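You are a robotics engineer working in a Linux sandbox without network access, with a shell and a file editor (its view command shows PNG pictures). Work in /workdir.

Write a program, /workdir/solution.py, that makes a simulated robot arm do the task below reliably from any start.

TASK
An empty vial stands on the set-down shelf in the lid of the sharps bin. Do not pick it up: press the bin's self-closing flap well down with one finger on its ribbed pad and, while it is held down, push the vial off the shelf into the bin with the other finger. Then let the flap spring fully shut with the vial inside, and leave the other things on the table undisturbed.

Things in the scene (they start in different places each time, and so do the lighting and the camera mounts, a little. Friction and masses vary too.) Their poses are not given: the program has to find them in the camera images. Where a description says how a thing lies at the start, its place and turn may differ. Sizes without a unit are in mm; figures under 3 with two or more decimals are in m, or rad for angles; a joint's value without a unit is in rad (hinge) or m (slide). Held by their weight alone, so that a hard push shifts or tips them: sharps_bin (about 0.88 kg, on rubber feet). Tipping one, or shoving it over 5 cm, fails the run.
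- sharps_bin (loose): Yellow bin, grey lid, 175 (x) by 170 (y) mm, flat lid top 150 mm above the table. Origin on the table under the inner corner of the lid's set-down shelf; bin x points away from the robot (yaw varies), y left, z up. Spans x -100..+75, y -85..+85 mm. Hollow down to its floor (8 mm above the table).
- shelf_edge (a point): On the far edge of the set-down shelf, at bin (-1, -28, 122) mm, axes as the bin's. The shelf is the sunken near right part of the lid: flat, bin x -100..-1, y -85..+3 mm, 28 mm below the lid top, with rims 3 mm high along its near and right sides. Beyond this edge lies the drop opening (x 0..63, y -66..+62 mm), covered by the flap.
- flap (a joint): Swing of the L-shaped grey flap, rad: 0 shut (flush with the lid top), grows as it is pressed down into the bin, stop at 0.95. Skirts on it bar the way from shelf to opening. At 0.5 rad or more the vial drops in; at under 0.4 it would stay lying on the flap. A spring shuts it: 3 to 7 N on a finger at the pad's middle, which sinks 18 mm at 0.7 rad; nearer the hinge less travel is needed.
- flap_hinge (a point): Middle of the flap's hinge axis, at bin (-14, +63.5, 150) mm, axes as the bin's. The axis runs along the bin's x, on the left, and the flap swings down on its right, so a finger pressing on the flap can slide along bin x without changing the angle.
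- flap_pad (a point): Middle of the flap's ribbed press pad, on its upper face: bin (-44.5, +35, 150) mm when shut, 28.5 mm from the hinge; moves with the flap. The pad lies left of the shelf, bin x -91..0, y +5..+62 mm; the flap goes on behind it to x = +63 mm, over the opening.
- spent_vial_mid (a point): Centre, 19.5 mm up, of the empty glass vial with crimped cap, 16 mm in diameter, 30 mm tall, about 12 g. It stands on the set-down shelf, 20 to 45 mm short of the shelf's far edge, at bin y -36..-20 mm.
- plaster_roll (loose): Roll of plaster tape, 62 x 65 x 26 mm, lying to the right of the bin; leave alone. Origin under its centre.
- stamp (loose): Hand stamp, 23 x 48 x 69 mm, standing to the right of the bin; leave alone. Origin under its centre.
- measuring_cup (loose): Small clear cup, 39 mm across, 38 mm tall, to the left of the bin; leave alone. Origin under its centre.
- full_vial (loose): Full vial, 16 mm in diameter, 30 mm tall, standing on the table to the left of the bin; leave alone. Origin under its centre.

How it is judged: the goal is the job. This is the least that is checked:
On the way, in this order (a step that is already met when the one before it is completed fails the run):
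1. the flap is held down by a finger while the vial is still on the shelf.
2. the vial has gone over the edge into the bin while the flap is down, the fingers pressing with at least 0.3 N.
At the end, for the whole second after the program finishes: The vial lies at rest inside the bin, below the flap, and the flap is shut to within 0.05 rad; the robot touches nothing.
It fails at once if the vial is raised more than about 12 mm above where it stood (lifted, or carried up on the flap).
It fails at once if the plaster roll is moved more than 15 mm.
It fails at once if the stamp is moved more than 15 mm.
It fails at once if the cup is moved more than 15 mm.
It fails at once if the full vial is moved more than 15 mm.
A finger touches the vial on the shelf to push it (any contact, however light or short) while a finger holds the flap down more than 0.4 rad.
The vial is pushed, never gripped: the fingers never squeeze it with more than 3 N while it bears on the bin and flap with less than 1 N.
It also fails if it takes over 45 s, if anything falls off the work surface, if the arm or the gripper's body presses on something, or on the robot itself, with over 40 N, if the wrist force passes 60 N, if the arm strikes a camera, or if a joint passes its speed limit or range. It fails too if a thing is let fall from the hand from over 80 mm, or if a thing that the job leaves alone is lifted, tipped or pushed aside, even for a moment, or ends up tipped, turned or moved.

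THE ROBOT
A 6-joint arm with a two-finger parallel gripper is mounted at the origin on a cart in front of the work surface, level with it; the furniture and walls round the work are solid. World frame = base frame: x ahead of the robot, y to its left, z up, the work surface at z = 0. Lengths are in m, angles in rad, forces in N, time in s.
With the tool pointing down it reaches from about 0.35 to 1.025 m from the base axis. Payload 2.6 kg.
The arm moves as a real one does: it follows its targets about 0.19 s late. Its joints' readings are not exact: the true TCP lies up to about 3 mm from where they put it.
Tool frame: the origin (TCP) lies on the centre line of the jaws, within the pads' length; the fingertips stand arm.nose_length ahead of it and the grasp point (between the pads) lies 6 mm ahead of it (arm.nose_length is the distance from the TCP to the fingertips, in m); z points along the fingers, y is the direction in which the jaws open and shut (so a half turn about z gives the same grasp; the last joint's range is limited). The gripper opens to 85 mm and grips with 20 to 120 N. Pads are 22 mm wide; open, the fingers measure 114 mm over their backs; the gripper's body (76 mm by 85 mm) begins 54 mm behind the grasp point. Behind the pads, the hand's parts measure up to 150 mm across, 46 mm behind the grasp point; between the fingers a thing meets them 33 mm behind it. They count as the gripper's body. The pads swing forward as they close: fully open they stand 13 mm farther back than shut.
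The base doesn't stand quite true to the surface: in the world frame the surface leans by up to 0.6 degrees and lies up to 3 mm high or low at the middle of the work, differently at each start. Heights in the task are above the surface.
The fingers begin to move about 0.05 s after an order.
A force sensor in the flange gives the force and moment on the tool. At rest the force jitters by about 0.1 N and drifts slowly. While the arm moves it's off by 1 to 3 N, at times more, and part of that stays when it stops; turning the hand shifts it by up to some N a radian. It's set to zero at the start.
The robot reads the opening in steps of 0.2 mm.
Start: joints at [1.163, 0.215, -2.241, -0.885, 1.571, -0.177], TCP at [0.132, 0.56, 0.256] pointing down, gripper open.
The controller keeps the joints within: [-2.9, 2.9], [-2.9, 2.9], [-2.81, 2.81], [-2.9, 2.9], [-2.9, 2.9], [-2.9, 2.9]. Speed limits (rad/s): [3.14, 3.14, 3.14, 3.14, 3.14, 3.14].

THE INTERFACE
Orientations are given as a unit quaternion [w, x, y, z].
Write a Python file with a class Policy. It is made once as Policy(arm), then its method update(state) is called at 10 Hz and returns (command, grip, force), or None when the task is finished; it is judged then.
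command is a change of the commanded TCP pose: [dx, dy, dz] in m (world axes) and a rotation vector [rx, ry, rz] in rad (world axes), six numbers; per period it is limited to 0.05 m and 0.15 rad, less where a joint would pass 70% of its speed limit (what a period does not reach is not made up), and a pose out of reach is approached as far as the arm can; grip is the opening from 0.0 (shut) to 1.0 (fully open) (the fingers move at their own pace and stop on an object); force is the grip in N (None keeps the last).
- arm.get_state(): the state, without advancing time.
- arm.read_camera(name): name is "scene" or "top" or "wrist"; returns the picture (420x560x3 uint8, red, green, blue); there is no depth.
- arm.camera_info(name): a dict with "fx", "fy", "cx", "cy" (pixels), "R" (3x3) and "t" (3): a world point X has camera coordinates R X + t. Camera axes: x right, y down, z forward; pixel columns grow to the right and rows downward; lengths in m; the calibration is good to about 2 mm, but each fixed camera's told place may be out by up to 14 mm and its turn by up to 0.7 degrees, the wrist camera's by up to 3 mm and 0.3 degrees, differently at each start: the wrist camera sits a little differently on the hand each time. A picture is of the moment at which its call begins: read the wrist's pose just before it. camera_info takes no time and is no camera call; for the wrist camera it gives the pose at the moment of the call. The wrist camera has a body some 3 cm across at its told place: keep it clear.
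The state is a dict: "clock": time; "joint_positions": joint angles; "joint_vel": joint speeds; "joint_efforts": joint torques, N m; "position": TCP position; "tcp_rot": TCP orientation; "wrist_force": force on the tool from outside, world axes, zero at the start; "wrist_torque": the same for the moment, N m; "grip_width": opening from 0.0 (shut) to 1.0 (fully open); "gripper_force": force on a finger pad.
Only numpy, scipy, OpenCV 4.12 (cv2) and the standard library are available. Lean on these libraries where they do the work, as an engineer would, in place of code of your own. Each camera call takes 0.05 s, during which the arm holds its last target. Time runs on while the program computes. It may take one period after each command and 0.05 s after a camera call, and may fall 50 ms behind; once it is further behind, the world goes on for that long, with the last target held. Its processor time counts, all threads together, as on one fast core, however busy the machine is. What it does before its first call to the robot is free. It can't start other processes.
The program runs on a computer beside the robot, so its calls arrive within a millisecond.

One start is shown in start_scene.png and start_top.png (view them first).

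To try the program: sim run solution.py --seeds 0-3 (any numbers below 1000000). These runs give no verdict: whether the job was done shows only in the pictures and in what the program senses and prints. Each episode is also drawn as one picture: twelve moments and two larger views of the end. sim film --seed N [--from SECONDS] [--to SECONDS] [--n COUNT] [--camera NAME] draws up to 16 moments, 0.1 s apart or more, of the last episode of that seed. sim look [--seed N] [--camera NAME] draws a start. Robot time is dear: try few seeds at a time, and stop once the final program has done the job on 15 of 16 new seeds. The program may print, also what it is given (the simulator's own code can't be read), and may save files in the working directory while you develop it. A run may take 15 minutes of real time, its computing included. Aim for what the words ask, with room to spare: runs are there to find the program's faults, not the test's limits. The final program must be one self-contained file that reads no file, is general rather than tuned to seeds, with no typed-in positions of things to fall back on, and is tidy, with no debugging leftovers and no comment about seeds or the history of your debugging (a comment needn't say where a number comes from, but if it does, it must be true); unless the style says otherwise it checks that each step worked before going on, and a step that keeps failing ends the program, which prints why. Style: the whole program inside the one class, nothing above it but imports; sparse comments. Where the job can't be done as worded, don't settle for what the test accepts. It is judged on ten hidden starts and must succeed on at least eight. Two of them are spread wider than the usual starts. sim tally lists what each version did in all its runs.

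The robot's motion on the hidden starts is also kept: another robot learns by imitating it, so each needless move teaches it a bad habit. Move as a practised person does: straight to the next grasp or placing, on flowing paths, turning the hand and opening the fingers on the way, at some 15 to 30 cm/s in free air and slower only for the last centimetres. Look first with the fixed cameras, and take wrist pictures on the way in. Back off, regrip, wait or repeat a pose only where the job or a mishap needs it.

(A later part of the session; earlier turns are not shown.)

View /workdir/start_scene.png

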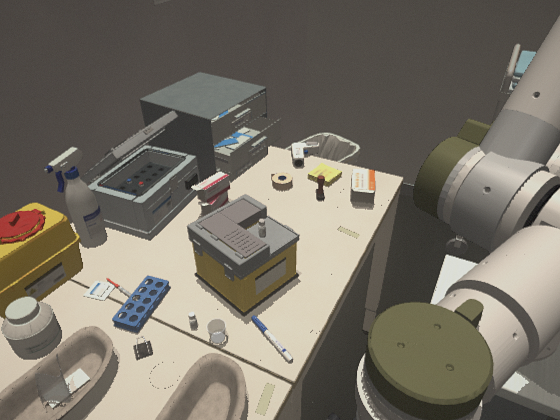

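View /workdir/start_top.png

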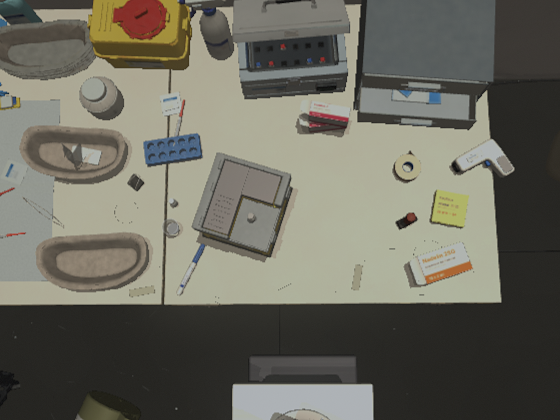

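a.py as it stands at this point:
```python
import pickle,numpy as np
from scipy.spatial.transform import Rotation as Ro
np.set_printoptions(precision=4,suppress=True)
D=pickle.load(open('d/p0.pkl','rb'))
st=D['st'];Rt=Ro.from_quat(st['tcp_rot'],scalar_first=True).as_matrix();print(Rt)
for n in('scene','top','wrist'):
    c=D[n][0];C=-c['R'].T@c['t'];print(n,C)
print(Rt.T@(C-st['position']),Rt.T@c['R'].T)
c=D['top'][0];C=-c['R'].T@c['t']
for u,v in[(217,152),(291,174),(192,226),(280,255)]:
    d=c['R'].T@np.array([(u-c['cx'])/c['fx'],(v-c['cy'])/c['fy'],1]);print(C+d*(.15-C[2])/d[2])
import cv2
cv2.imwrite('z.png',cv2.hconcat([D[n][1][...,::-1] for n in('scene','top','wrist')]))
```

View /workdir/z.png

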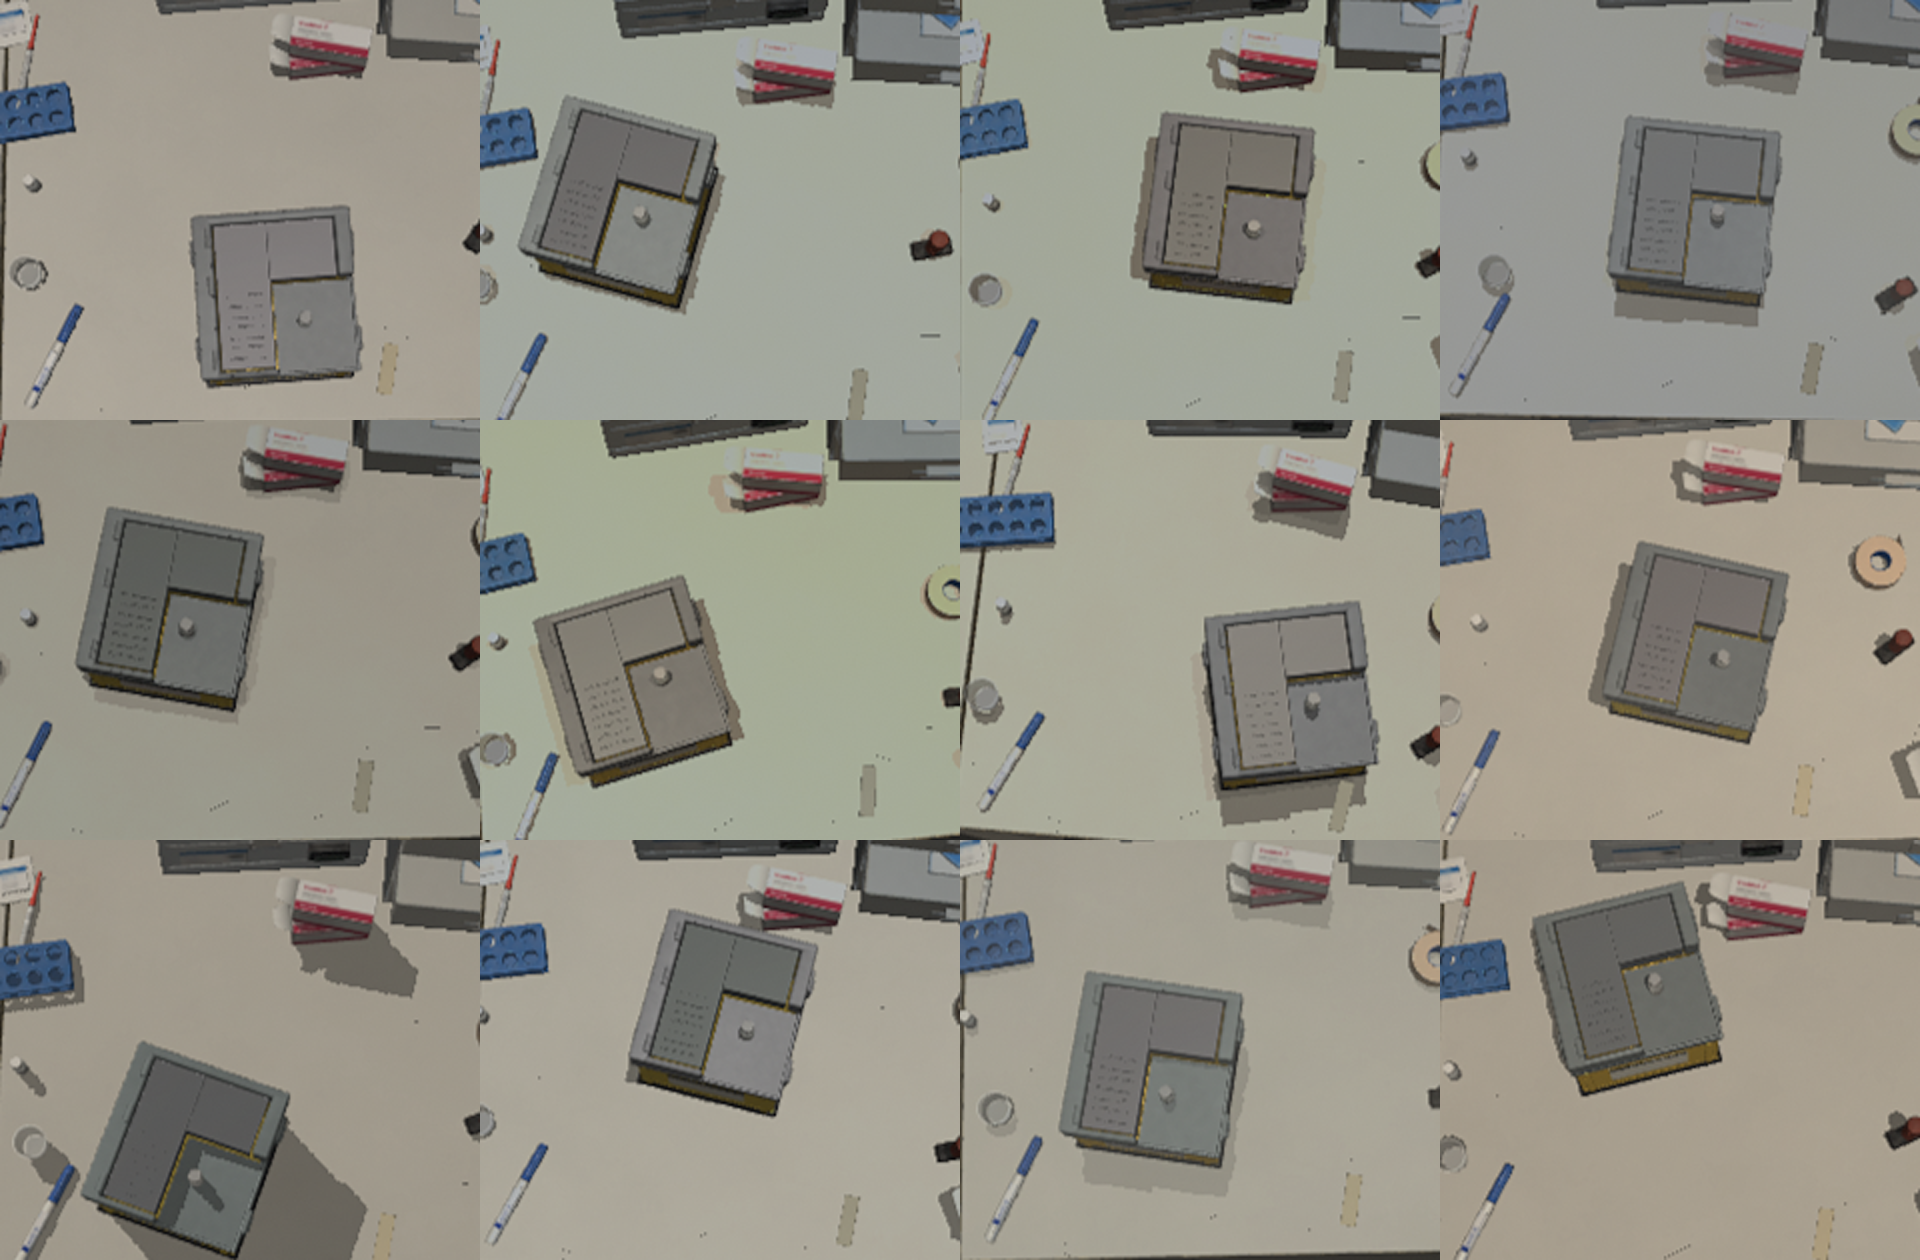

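```bash
cd /workdir; cat > coarse.py <<'E'
import numpy as np,cv2
FLAP=np.array([(-92,63.5),(64,63.5),(64,-67),(-1,-67),(-1,4),(-92,4)])*1e-3
LID=np.array([(-1,-85),(75,-85),(75,85),(-100,85),(-100,4)])*1e-3
def project(cam,P):
    q=P@cam['R'].T+cam['t']
    return q[...,:2]/q[...,2:]*[cam['fx'],cam['fy']]+[cam['cx'],cam['cy']]
def coarse(img,cam,dbg=False):
    res=.002
    xs,ys=np.arange(.25,.95,res),np.arange(-.45,.5,res)
    G=np.stack([*np.meshgrid(xs,ys),np.full((len(ys),len(xs)),.15)],-1)
    g=np.log(cv2.cvtColor(img,cv2.COLOR_RGB2GRAY).astype(np.float32)+10)
    flat=cv2.remap(g,project(cam,G).astype(np.float32),None,cv2.INTER_LINEAR,borderMode=cv2.BORDER_REPLICATE)
    gap=np.minimum(cv2.morphologyEx(flat,cv2.MORPH_BLACKHAT,np.ones((5,5))),.3)
    gap=cv2.GaussianBlur(gap,(0,0),1.)
    out=[]
    for yaw in np.radians(np.arange(-60,61,3)):
        c,s=np.cos(yaw),np.sin(yaw)
        T=np.zeros((131,131),np.float32)
        cv2.polylines(T,[np.int32((FLAP@[[c,s],[-s,c]]/res+65)*16)],True,1,1,shift=4)
        T=cv2.GaussianBlur(T,(0,0),1.)-cv2.GaussianBlur(T,(0,0),4.)
        m=cv2.matchTemplate(gap,T,cv2.TM_CCORR_NORMED)
        _,v,_,(i,j)=cv2.minMaxLoc(m)
        out.append((v,xs[i+65],ys[j+65],yaw))
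    b=max(out)
    if dbg: return b,max([o[0] for o in out if np.hypot(o[1]-b[1],o[2]-b[2])>.03 or abs(o[3]-b[3])>.2]+[0])
    return b
if __name__=='__main__':
    import pickle,time
    cv2.setNumThreads(1)
    cam=pickle.load(open('d/p0.pkl','rb'))['top'][0]
    I=[]
    for i in range(4,16):
        im=cv2.imread(f'pics/look_{i}.png');t=time.time();b,sec=coarse(im[...,::-1].copy(),cam,True);print(np.round(b,3),round(sec,3),time.time()-t)
E
python3 coarse.py
```

```text
[0.421 0.5   0.008 0.052] 0.17 0.17771172523498535
[ 0.404  0.608  0.15  -0.262] 0.189 0.15046477317810059
[ 0.431  0.6    0.012 -0.105] 0.231 0.15307259559631348
[ 0.5    0.596  0.028 -0.105] 0.243 0.1489853858947754
[ 0.408  0.622  0.116 -0.209] 0.185 0.166795015335083
[0.442 0.54  0.142 0.314] 0.179 0.1459810733795166
[ 0.377  0.524 -0.05   0.105] 0.215 0.15225839614868164
[ 0.43   0.582  0.024 -0.209] 0.261 0.16355180740356445
[ 0.353  0.486  0.098 -0.367] 0.205 0.17866253852844238
[ 0.355  0.64   0.036 -0.262] 0.23 0.13579964637756348
[ 0.482  0.574  0.094 -0.157] 0.231 0.152329683303833
[0.317 0.67  0.104 0.262] 0.217 0.12376809120178223
```

```bash
cd /workdir; (sed -n '1,/^if __name__/p' coarse.py | sed '$d'; cat <<'E'
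import pickle,time
from scipy.spatial.transform import Rotation as Ro
class Policy:
    def __init__(s, arm):
        s.arm=arm; s.g=s.run(); s.D={'w':[],'log':[]}
    def update(s, st):
        s.st=st; s.D['log'].append(st)
        return next(s.g,None)
    def shot(s):
        st=s.arm.get_state();c=s.arm.camera_info('wrist');s.D['w'].append((st,c,s.arm.read_camera('wrist')))
    def go(s,p,R,n,grip,every=0):
        p0,R0=s.p.copy(),s.R
        for k in range(1,n+1):
            u=k/n;u=u*u*(3-2*u)
            pn=p0+(p-p0)*u;Rn=Ro.from_rotvec((R*R0.inv()).as_rotvec()*u)*R0
            c=np.r_[pn-s.p,(Rn*s.R.inv()).as_rotvec()];s.p,s.R=pn,Rn
            if every and k%every==0:s.shot()
            s.D['log'][-1]['cmd']=pn
            yield c,grip,20
    def run(s):
        a=s.arm
        for n in('top','scene'): s.D[n]=(a.camera_info(n),a.read_camera(n))
        s.shot()
        v,x,y,yaw=coarse(s.D['top'][1],s.D['top'][0]);s.D['coarse']=(x,y,yaw);print(v,x,y,yaw)
        s.p=s.st['position'].copy();s.R=Ro.from_quat(s.st['tcp_rot'],scalar_first=True)
        B=Ro.from_euler('z',yaw);R=B*Ro.from_euler('x',np.pi);o=np.array([x,y,0])
        yield from s.go(o+B.apply([-.055,.003,.28]),R,25,.66,5)
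        yield from s.go(s.p,R,5,.66,5)
        yield from s.go(o+B.apply([-.06,.003,.24]),R,6,.66,3)
        yield from s.go(s.p,R,5,.66,5)
        yield from s.go(o+B.apply([-.06,.003,.20]),R,6,.66,3)
        yield from s.go(s.p,R,5,.66,5)
        for g in(.55,.75,1.):
            yield from s.go(s.p,R,6,g,6)
        pickle.dump(s.D,open('d/p1_%d_%d.pkl'%(x*1000,y*1000),'wb'))
E
) > probe1.py; sim run probe1.py --seeds 1,11,14 || sim run probe1.py --seeds 1-3; ls d
```

```text
seed 1: ran (9.31 s, 0.11 s of it while the program computed)
  peaks (forces smoothed over 0.04 s; joint_speed as a share of its limit): {'wrist_N': 1.96, 'joint_speed': 0.28}
  printed:
    0.3328971564769745 0.5800000000000003 0.05400000000000044 0.3141592653589793
seed 11: ran (9.37 s, 0.17 s of it while the program computed)
  peaks (forces smoothed over 0.04 s; joint_speed as a share of its limit): {'wrist_N': 1.55, 'joint_speed': 0.24}
  printed:
    0.35017040371894836 0.4680000000000002 0.08800000000000047 -0.3141592653589793
seed 14: ran (9.5 s, 0.3 s of it while the program computed)
  peaks (forces smoothed over 0.04 s; joint_speed as a share of its limit): {'wrist_N': 2.21, 'joint_speed': 0.25}
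  printed:
    0.34290555119514465 0.6640000000000004 0.10800000000000048 0.2617993877991494
seed 1 drawn, picture: /workdir/pics/film_4_1.png
seed 11 drawn, picture: /workdir/pics/film_4_11.png
seed 14 drawn, picture: /workdir/pics/film_4_14.png
3 run
p0.pkl
p1_468_88.pkl
p1_580_54.pkl
p1_664_108.pkl
```

```bash
cd /workdir; python3 -c "
import cv2,pickle
rows=[]
for f in ('580_54','468_88','664_108'):
    D=pickle.load(open(f'd/p1_{f}.pkl','rb'));print(len(D['w']))
    rows.append(cv2.hconcat([D['w'][i][2][...,::-1] for i in (4,6,9,12)]))
cv2.imwrite('z.png',cv2.vconcat(rows))"
```

View /workdir/z.png

View /workdir/pics/film_4_11.png

```text
16
16
16
```

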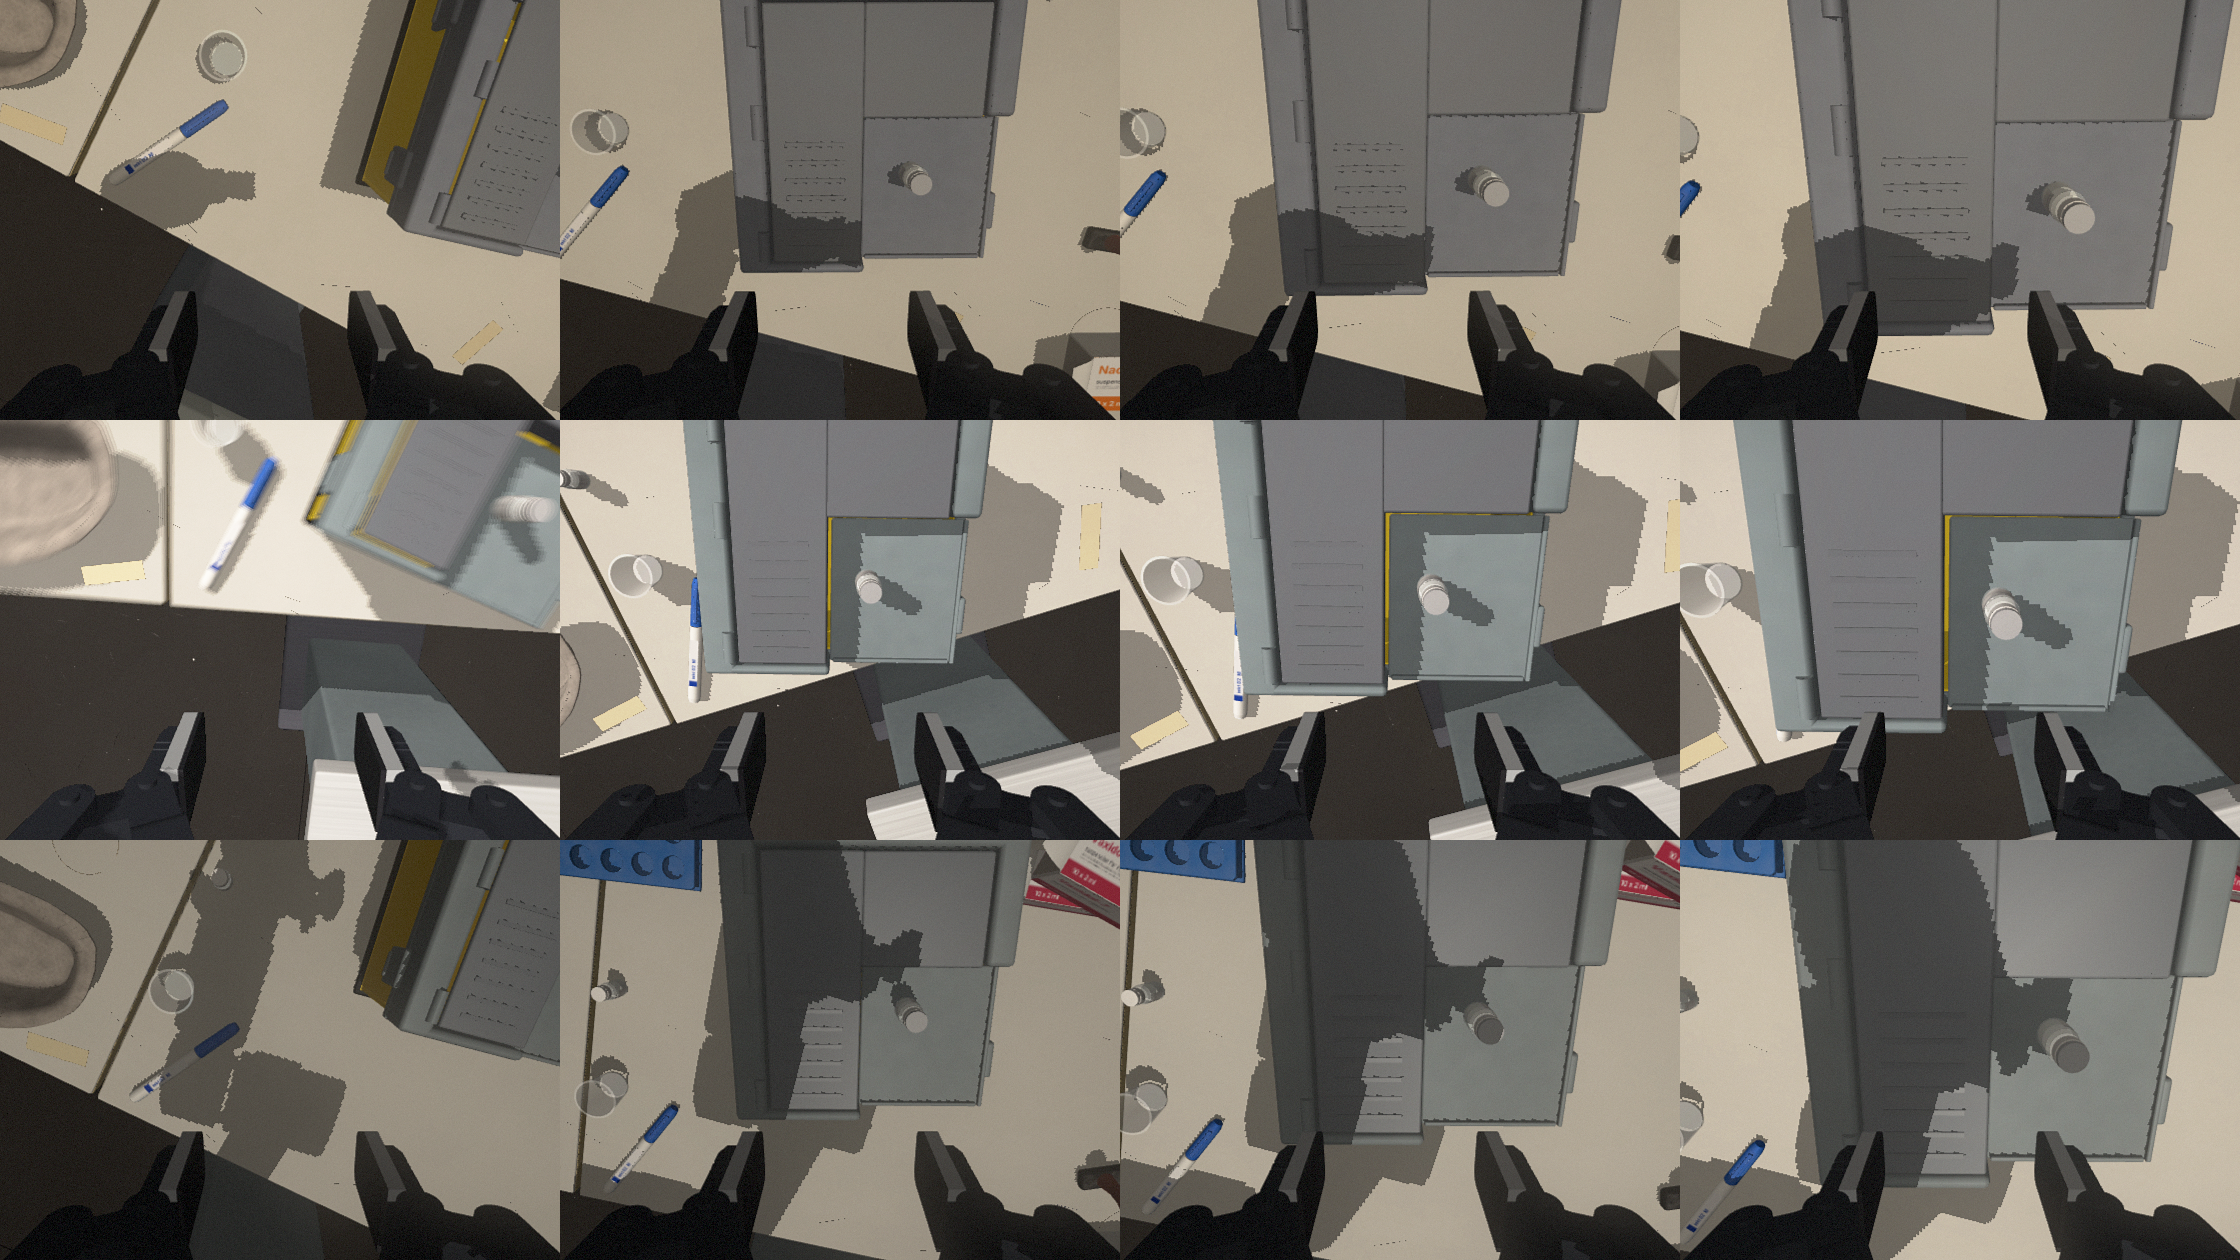

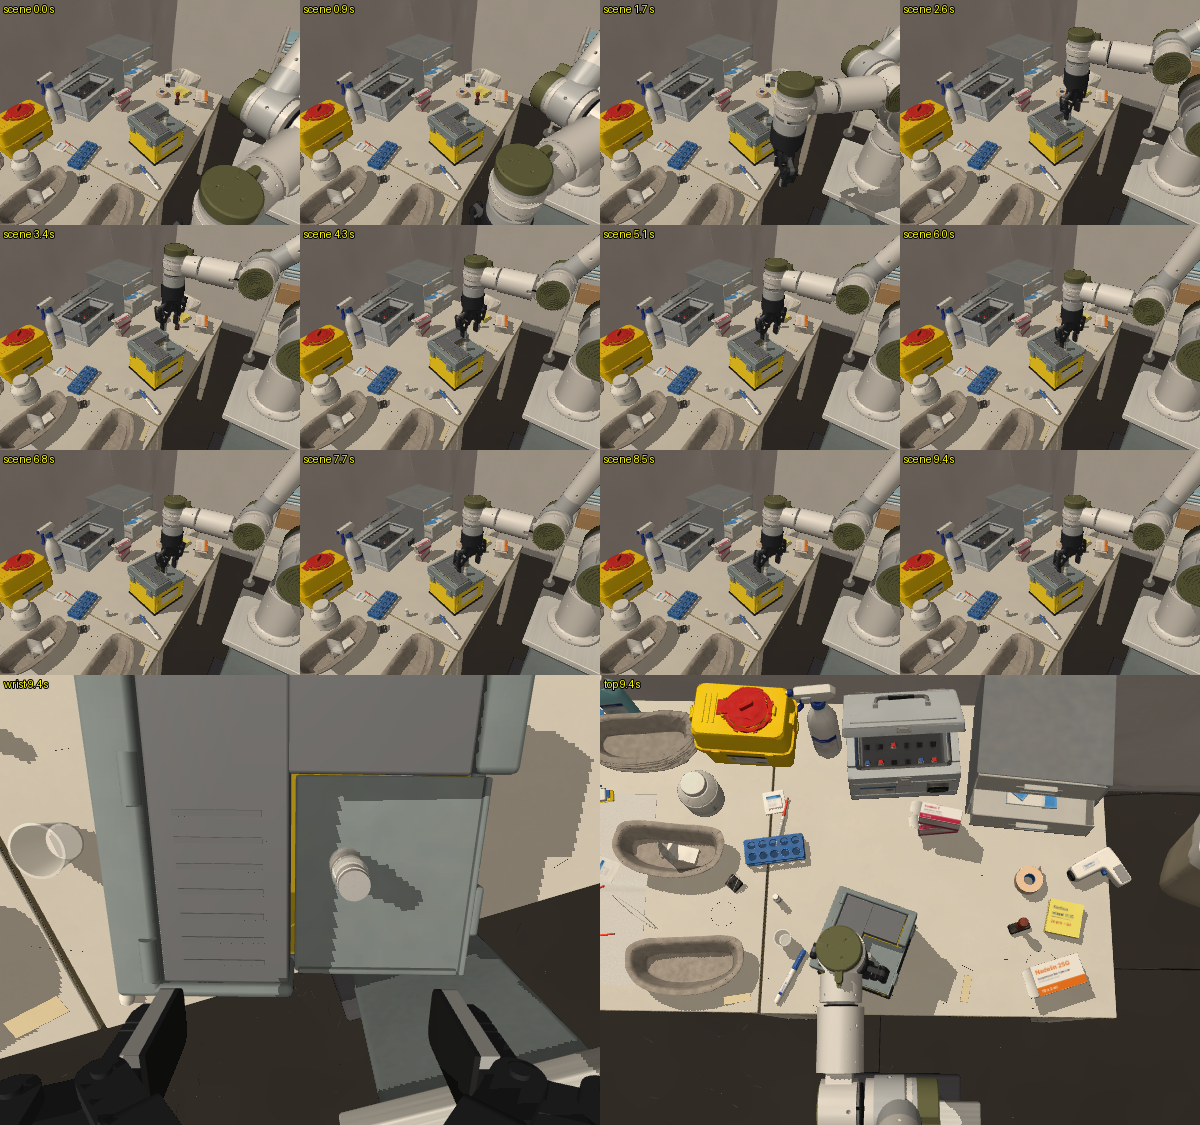

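```bash
cd /workdir; python3 -c "
import cv2,pickle,numpy as np
for k,f in enumerate(('580_54','468_88','664_108')):
    D=pickle.load(open(f'd/p1_{f}.pkl','rb'))
    im=D['w'][10][2][...,::-1]
    im=np.uint8(255*np.clip(im/200.,0,1)**.7)
    cv2.imwrite(f'z{k}.png',cv2.resize(im[:,70:520],None,fx=3,fy=3,interpolation=cv2.INTER_CUBIC))"
```

View /workdir/z0.png

View /workdir/z1.png

View /workdir/z2.png

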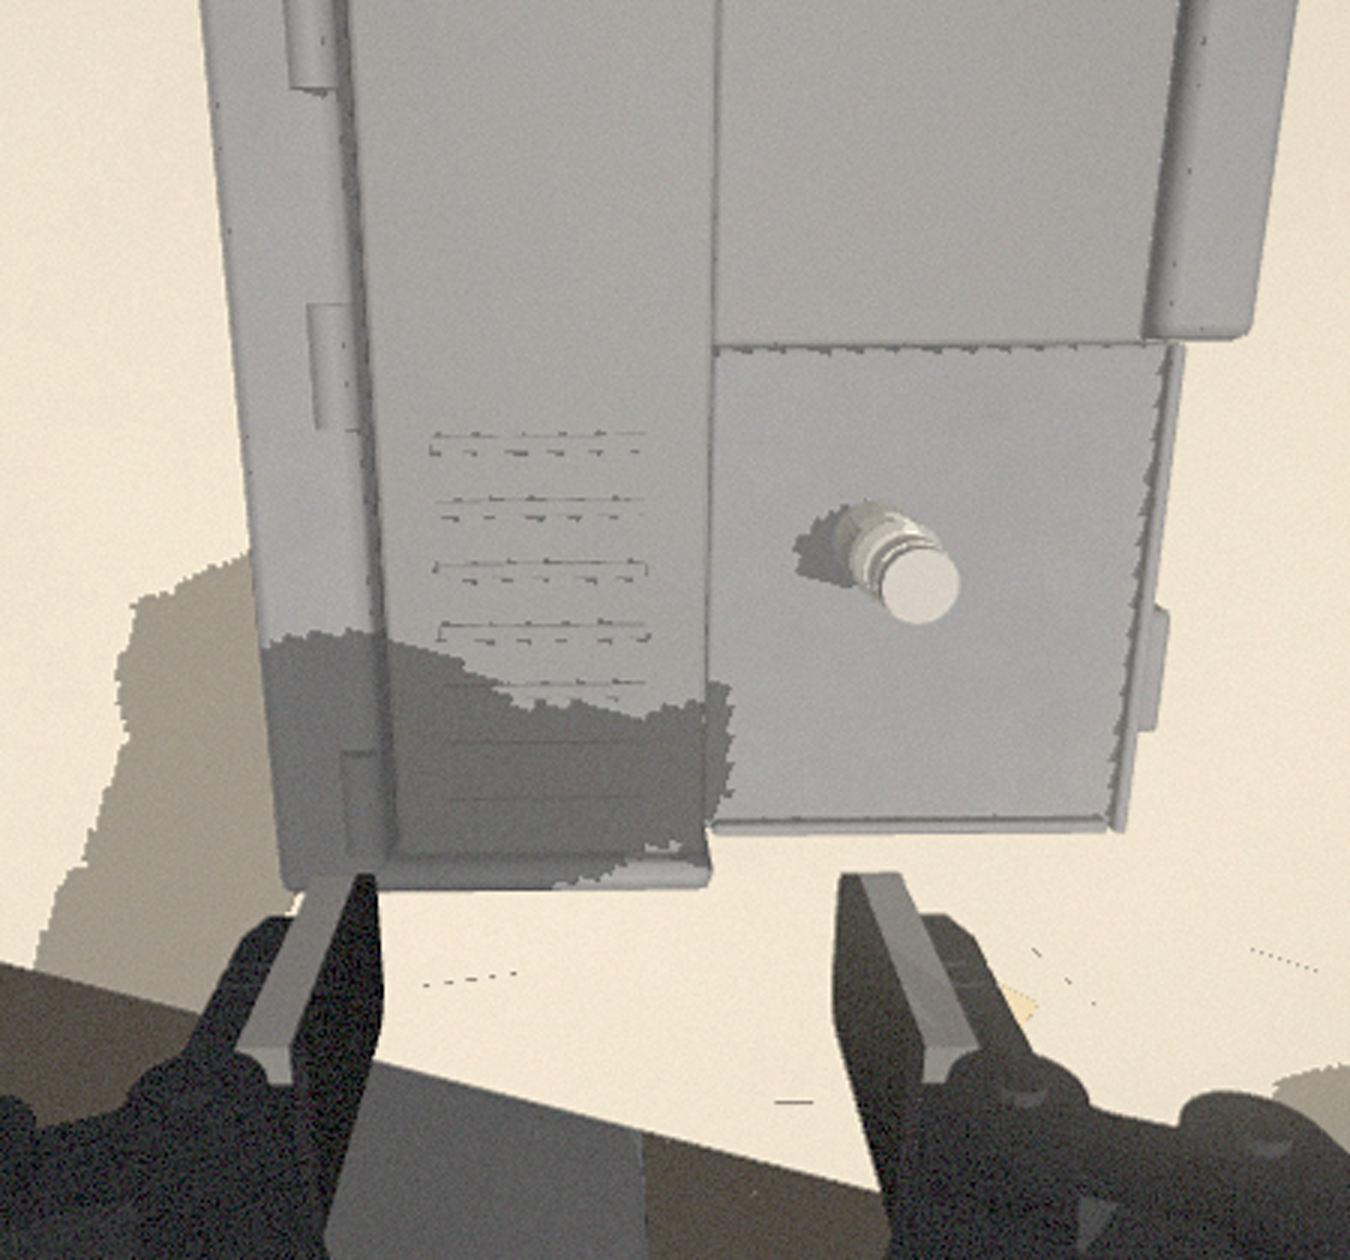

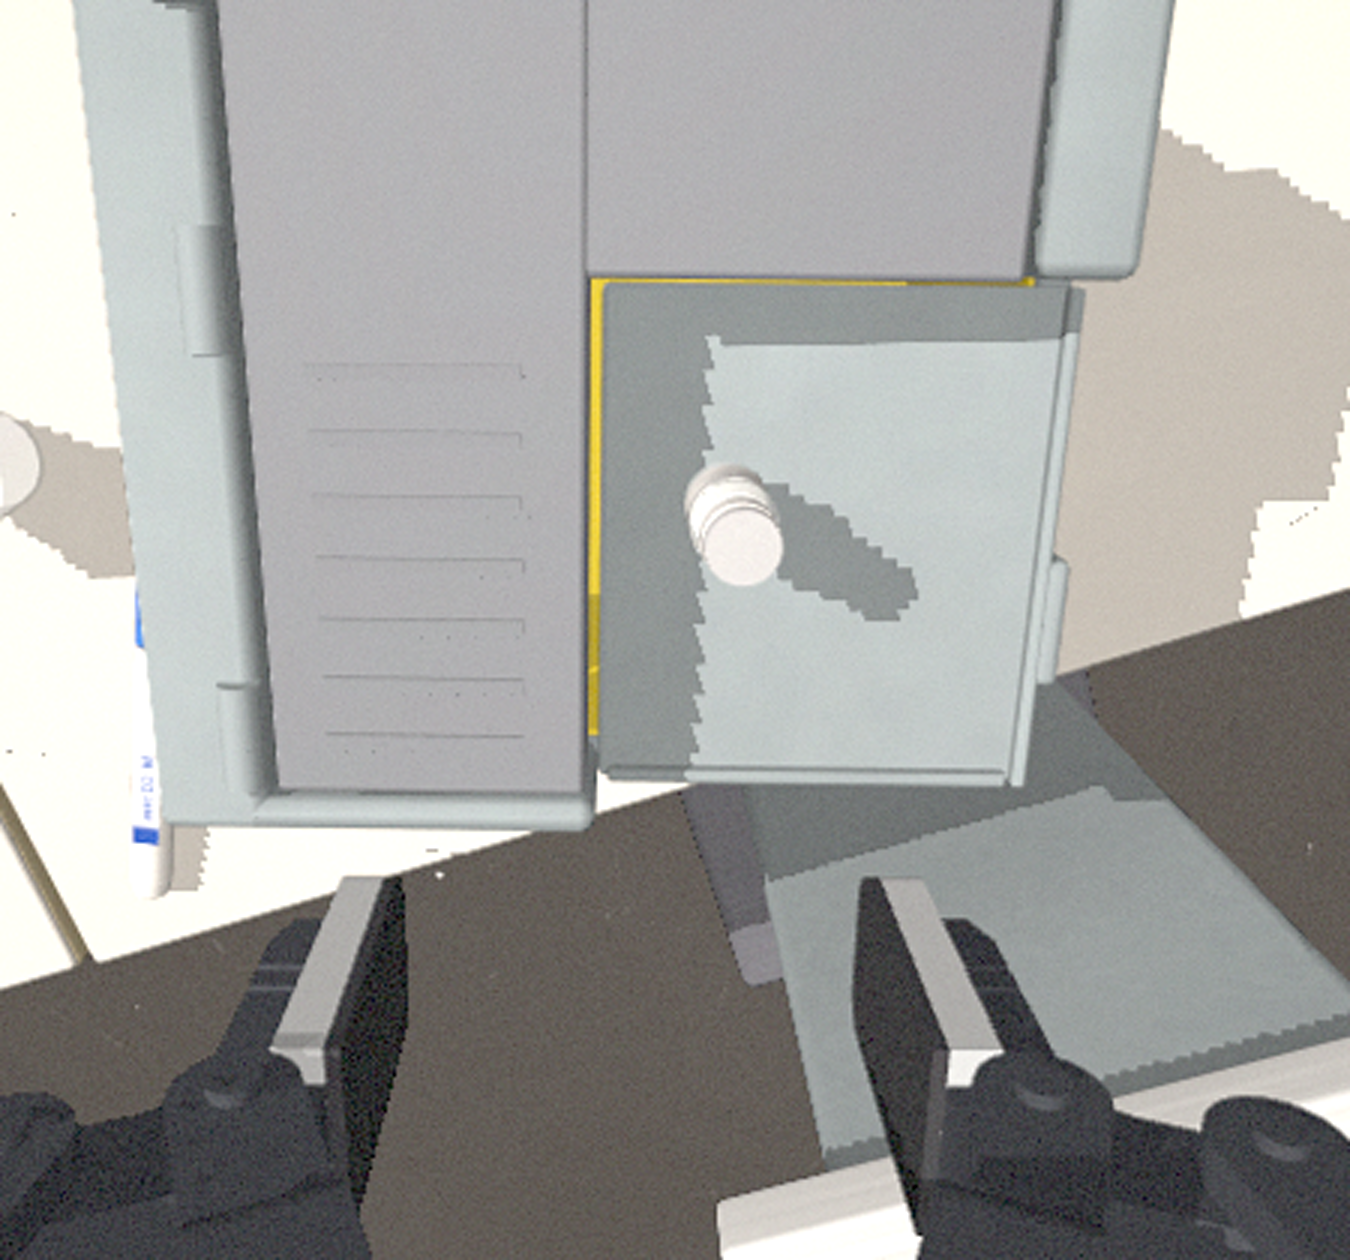

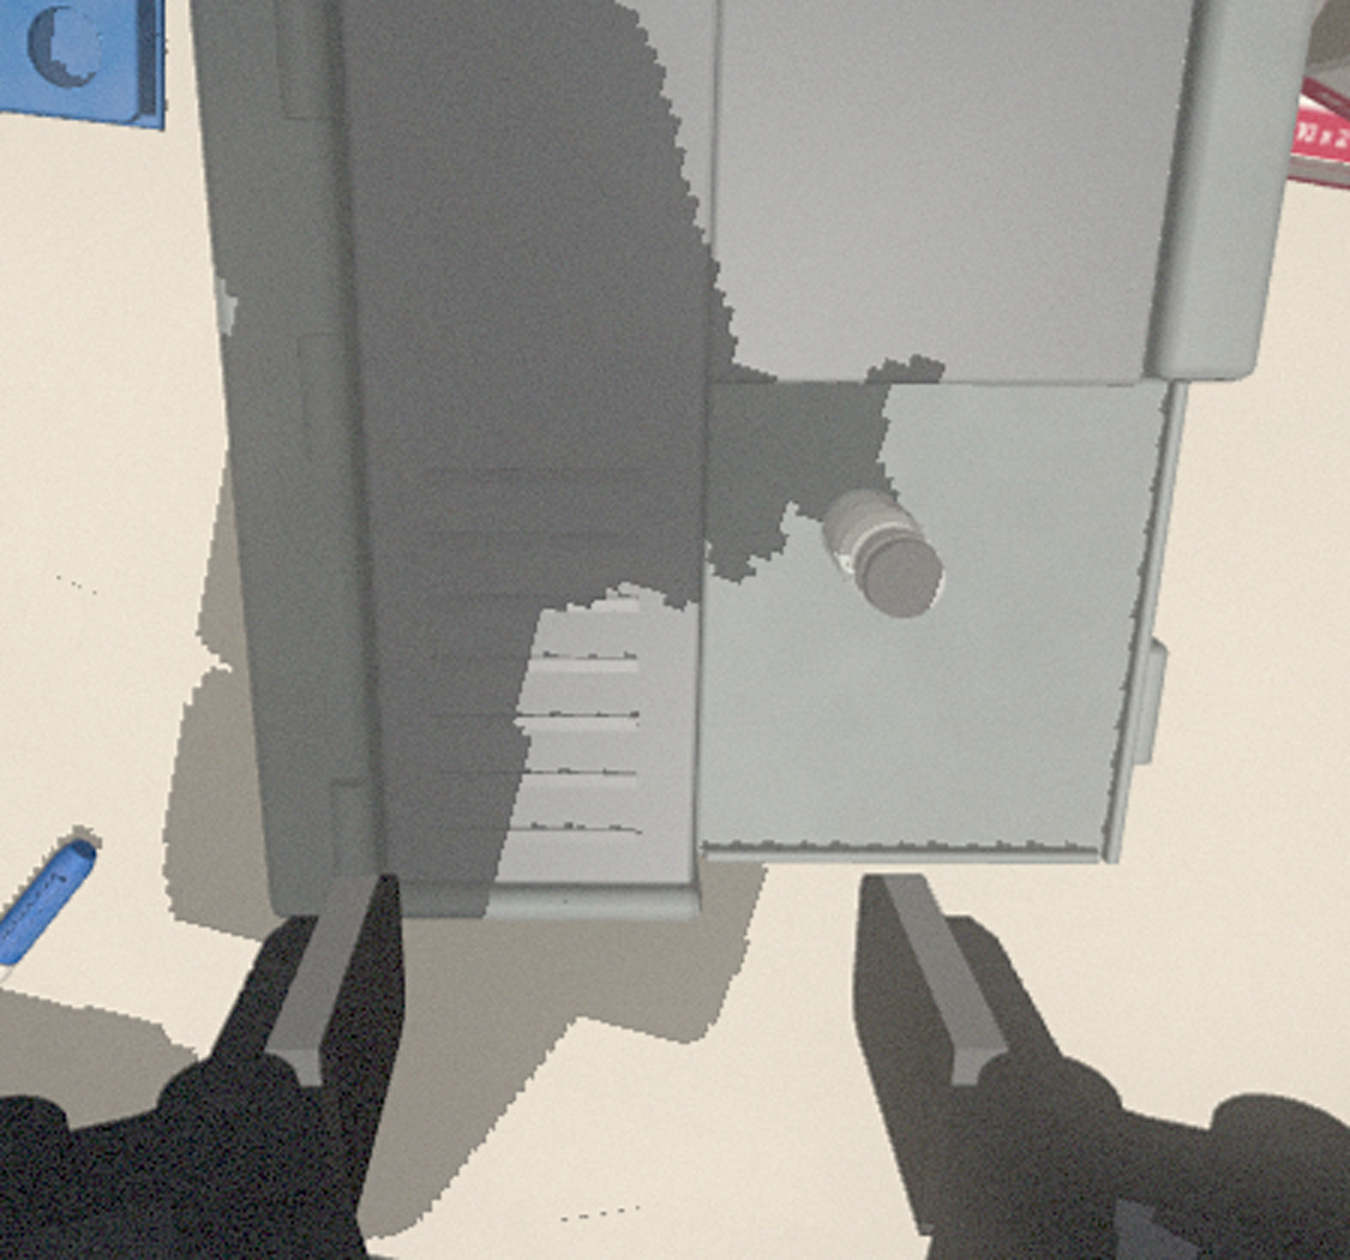

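```bash
cd /workdir; cat > a.py <<'E'
import pickle,numpy as np,cv2
from scipy.spatial.transform import Rotation as Ro
np.set_printoptions(precision=4,suppress=True,linewidth=160)
pts={'580_54':[(375,875),(840,874),(237,1047),(290,1047),(925,1047),(978,1047),(332,875),(900,874)],
'468_88':[(400,878),(862,878),(272,1047),(326,1047),(948,1049),(1003,1049),(342,878),(922,878)],
'664_108':[(398,876),(863,875),(265,1049),(319,1049),(953,1049),(1007,1049),(340,876),(922,875)]}
for f in pts:
    D=pickle.load(open(f'd/p1_{f}.pkl','rb'))
    st,c,im=D['w'][10]
    Rt=Ro.from_quat(st['tcp_rot'],scalar_first=True).as_matrix()
    C=Rt.T@(-c['R'].T@c['t']-st['position']);M=Rt.T@c['R'].T
    print(f,c['fx'],c['cx'],c['cy'],C,Ro.from_matrix(M).as_euler('xyz',degrees=True),[round(w[0]['grip_width'],3) for w in D['w']])
    for u,v in pts[f]:
        u=(u+.5)/3-.5+70;v=(v+.5)/3-.5
        d=M@[(u-c['cx'])/c['fx'],(v-c['cy'])/c['fy'],1]
        print('   ',1000*(C+d*(.011-C[0])/d[0]))
    for s in D['log'][20:60:2]:print(round(s['clock'],2),s['position'],s.get('cmd'),s['wrist_force'])
E
python3 a.py
python3 -c "
import cv2,pickle,numpy as np
R=[]
for k,f in enumerate(('580_54','468_88','664_108')):
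    D=pickle.load(open(f'd/p1_{f}.pkl','rb'))
    im=cv2.hconcat([D['w'][0][2][280:380,70:170,::-1],D['w'][0][2][280:380,385:485,::-1],D['w'][7][2][280:380,125:225,::-1],D['w'][7][2][280:380,330:430,::-1]])
    im=np.uint8(255*np.clip(im/200.,0,1)**.6)
    R.append(cv2.resize(im,None,fx=4,fy=4,interpolation=cv2.INTER_NEAREST))
cv2.imwrite('z.png',cv2.vconcat(R))"
```

View /workdir/z.png

```text
580_54 421.65811509041043 272.69745925974814 217.6906286683827 [ 0.083  -0.0019 -0.1179] [-18.7182  -0.0307  90.0099] [1.001, 0.659, 0.659, 0.659, 0.659, 0.659, 0.659, 0.659, 0.659, 0.659, 0.659, 0.659, 0.659, 0.55, 0.749, 1.001]
    [ 11.     -29.3657  14.1085]
    [11.     25.1184 14.3615]
    [ 11.     -36.3855 -18.6345]
    [ 11.     -31.4786 -18.6331]
    [ 11.      27.3024 -18.6156]
    [ 11.      32.2077 -18.6141]
    [ 11.     -34.4009  14.1074]
    [11.     32.153  14.3631]
2.46 [0.4602 0.1284 0.2834] [0.4996 0.0754 0.2781] [-5.3682 -1.3892 -0.4727]
2.66 [0.4874 0.0918 0.2854] [0.5196 0.0493 0.2795] [-5.4238 -1.0022  1.6591]
2.86 [0.5109 0.0608 0.2865] [0.5268 0.0399 0.28  ] [-5.311  -0.5977 -1.0921]
3.11 [0.5247 0.044  0.2848] [0.5268 0.0399 0.28  ] [-6.1294 -1.3654 -0.6899]
3.31 [0.5269 0.0419 0.2847] [0.5268 0.0399 0.28  ] [-6.608  -0.4061 -0.5545]
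3.56 [0.5273 0.0415 0.2846] [0.5264 0.0397 0.277 ] [-6.4522 -0.6872 -0.4164]
3.76 [0.5274 0.0413 0.2832] [0.5244 0.0391 0.26  ] [-6.6021 -0.5638 -1.1747]
4.01 [0.5269 0.0406 0.2715] [0.5224 0.0384 0.243 ] [-6.9072 -0.0857 -0.5326]
4.26 [0.5234 0.0398 0.2504] [0.522  0.0383 0.24  ] [-6.4442 -1.7127 -0.7114]
4.46 [0.5229 0.0397 0.2454] [0.522  0.0383 0.24  ] [-6.6793 -1.1231 -0.1238]
4.66 [0.523  0.0397 0.2451] [0.522  0.0383 0.24  ] [-6.3665 -1.1647 -0.4014]
4.91 [0.5229 0.0397 0.2448] [0.522  0.0383 0.2296] [-6.6065 -0.8985 -0.0496]
5.16 [0.5226 0.0397 0.2364] [0.522  0.0383 0.2104] [-6.831  -1.6652 -0.3548]
5.36 [0.5229 0.0397 0.222 ] [0.522  0.0383 0.2   ] [-6.5236 -1.7196 -0.1305]
5.61 [0.5227 0.0397 0.2069] [0.522  0.0383 0.2   ] [-6.6147 -0.5342 -0.2093]
5.81 [0.5229 0.0397 0.2051] [0.522  0.0383 0.2   ] [-6.7217 -0.9836 -0.066 ]
6.06 [0.5228 0.0398 0.2048] [0.522  0.0383 0.2   ] [-6.6416 -1.1086 -0.1393]
6.26 [0.5228 0.0399 0.2047] [0.522  0.0383 0.2   ] [-6.8683 -0.6525 -0.2548]
6.46 [0.5227 0.0399 0.2046] [0.522  0.0383 0.2   ] [-7.175  -0.7295  0.045 ]
6.71 [0.5227 0.0399 0.2046] [0.522  0.0383 0.2   ] [-6.8347 -0.6948  0.0034]
468_88 421.65811509041043 272.69745925974814 217.6906286683827 [ 0.083  -0.0019 -0.1178] [-18.72    -0.0292  90.0116] [1.001, 0.659, 0.659, 0.659, 0.659, 0.659, 0.659, 0.659, 0.659, 0.659, 0.659, 0.659, 0.659, 0.55, 0.749, 1.001]
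    [ 11.     -26.3184  13.3665]
    [11.     27.5075 13.374 ]
    [ 11.     -33.1375 -18.6464]
    [ 11.     -28.1394 -18.6452]
    [ 11.      29.3451 -18.9321]
    [ 11.      34.4216 -18.931 ]
    [ 11.     -33.0769  13.3656]
    [11.     34.4967 13.375 ]
2.52 [0.3676 0.185  0.2774] [0.397  0.1388 0.2783] [-3.5784  2.7151  1.0257]
2.73 [0.388  0.1534 0.282 ] [0.4114 0.116  0.2795] [-1.7772  2.1395 -0.1452]
2.92 [0.4046 0.1266 0.2834] [0.4166 0.1078 0.28  ] [-1.9872  2.7102  1.0611]
3.17 [0.415  0.1114 0.282 ] [0.4166 0.1078 0.28  ] [-2.7061  3.2606 -0.2839]
3.38 [0.4166 0.1094 0.2814] [0.4166 0.1078 0.28  ] [-2.388   3.7074 -0.0208]
3.62 [0.4169 0.1091 0.2812] [0.4163 0.108  0.277 ] [-2.1395  3.4313  0.1359]
3.83 [0.417  0.109  0.2798] [0.4142 0.1086 0.26  ] [-2.2342  2.8477 -0.8767]
4.08 [0.4167 0.109  0.2681] [0.4122 0.1093 0.243 ] [-1.8959  2.5073  0.7128]
4.33 [0.4137 0.1089 0.2473] [0.4119 0.1094 0.24  ] [-2.1333  2.6062 -1.4586]
4.53 [0.4131 0.1089 0.2421] [0.4119 0.1094 0.24  ] [-2.1792  3.5323  0.1602]
4.72 [0.4128 0.1098 0.2417] [0.4119 0.1094 0.24  ] [-2.1162  3.1418 -0.0946]
4.97 [0.4125 0.1104 0.2414] [0.4119 0.1094 0.2296] [-2.0324  2.5649  0.4111]
5.22 [0.4122 0.1105 0.2331] [0.4119 0.1094 0.2104] [-2.3364  3.8099 -0.6313]
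5.42 [0.4128 0.1105 0.219 ] [0.4119 0.1094 0.2   ] [-1.8791  3.3493  0.9926]
5.67 [0.4124 0.1104 0.2034] [0.4119 0.1094 0.2   ] [-2.0977  3.1732 -0.7631]
5.88 [0.4125 0.1103 0.2016] [0.4119 0.1094 0.2   ] [-1.8575  3.1848  0.4048]
6.12 [0.4125 0.1103 0.2015] [0.4119 0.1094 0.2   ] [-2.0511  2.9483  0.3371]
6.33 [0.4124 0.1103 0.2013] [0.4119 0.1094 0.2   ] [-2.1616  2.9846  0.225 ]
6.53 [0.4123 0.1103 0.2012] [0.4119 0.1094 0.2   ] [-2.7226  3.3809  0.3653]
6.78 [0.4123 0.1103 0.2012] [0.4119 0.1094 0.2   ] [-2.3088  3.597   0.569 ]
664_108 421.65811509041043 272.69745925974814 217.6906286683827 [ 0.083  -0.0019 -0.1178] [-18.7202  -0.0323  90.0096] [1.001, 0.659, 0.659, 0.659, 0.659, 0.659, 0.659, 0.659, 0.659, 0.659, 0.659, 0.659, 0.659, 0.55, 0.749, 1.001]
    [ 11.     -26.6318  13.8467]
    [11.     27.7536 14.1009]
    [ 11.     -33.7103 -18.9437]
    [ 11.     -28.7247 -18.942 ]
    [ 11.      29.8017 -18.9226]
    [ 11.      34.7859 -18.9209]
    [ 11.     -33.4107  13.8449]
    [11.     34.6579 14.1027]
2.65 [0.5294 0.1751 0.2806] [0.5772 0.1284 0.2783] [-0.3989  0.3667 -0.5617]
2.85 [0.5623 0.1428 0.2823] [0.6014 0.1051 0.2795] [-0.4265  1.2305  0.5352]
3.05 [0.5911 0.1152 0.2827] [0.6101 0.0967 0.28  ] [-1.7951 -0.1079 -1.3723]
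3.3 [0.6074 0.1002 0.2812] [0.6101 0.0967 0.28  ] [0.3487 0.7487 0.3251]
3.5 [0.6099 0.0983 0.2812] [0.6101 0.0967 0.28  ] [-0.233   0.7368  0.1246]
3.75 [0.6103 0.0979 0.2812] [0.6097 0.0966 0.277 ] [-0.3796  0.6857 -0.1309]
3.95 [0.6104 0.0977 0.2799] [0.6077 0.096  0.26  ] [-0.4899  0.9911 -0.0456]
4.2 [0.6099 0.0972 0.2682] [0.6056 0.0955 0.243 ] [-0.6546  0.7899  0.0293]
4.45 [0.6061 0.0964 0.2467] [0.6053 0.0954 0.24  ] [-0.1178  1.3884 -0.922 ]
4.65 [0.6059 0.0963 0.242 ] [0.6053 0.0954 0.24  ] [-0.3667  0.9156 -0.4182]
4.85 [0.6059 0.0963 0.2417] [0.6053 0.0954 0.24  ] [-0.1313  0.5711  0.2488]
5.1 [0.6058 0.0964 0.2414] [0.6053 0.0954 0.2296] [-0.1514  0.6618  0.1131]
5.35 [0.6055 0.0964 0.233 ] [0.6053 0.0954 0.2104] [-0.1726  0.0715 -0.3489]
5.55 [0.6058 0.0965 0.2186] [0.6053 0.0954 0.2   ] [0.6079 0.2112 0.1081]
5.8 [0.6056 0.0964 0.2036] [0.6053 0.0954 0.2   ] [-0.3553  0.5065  0.3705]
6.0 [0.6059 0.0964 0.2018] [0.6053 0.0954 0.2   ] [-0.6125  0.3685  0.11  ]
6.25 [0.6058 0.0964 0.2015] [0.6053 0.0954 0.2   ] [0.034  0.6475 0.1458]
6.45 [0.6057 0.0965 0.2013] [0.6053 0.0954 0.2   ] [-0.2477  0.9685 -0.0133]
6.65 [0.6057 0.0965 0.2013] [0.6053 0.0954 0.2   ] [-0.0958  0.6565  0.3297]
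6.9 [0.6057 0.0965 0.2012] [0.6053 0.0954 0.2   ] [-0.4304  0.9045  0.2068]
```

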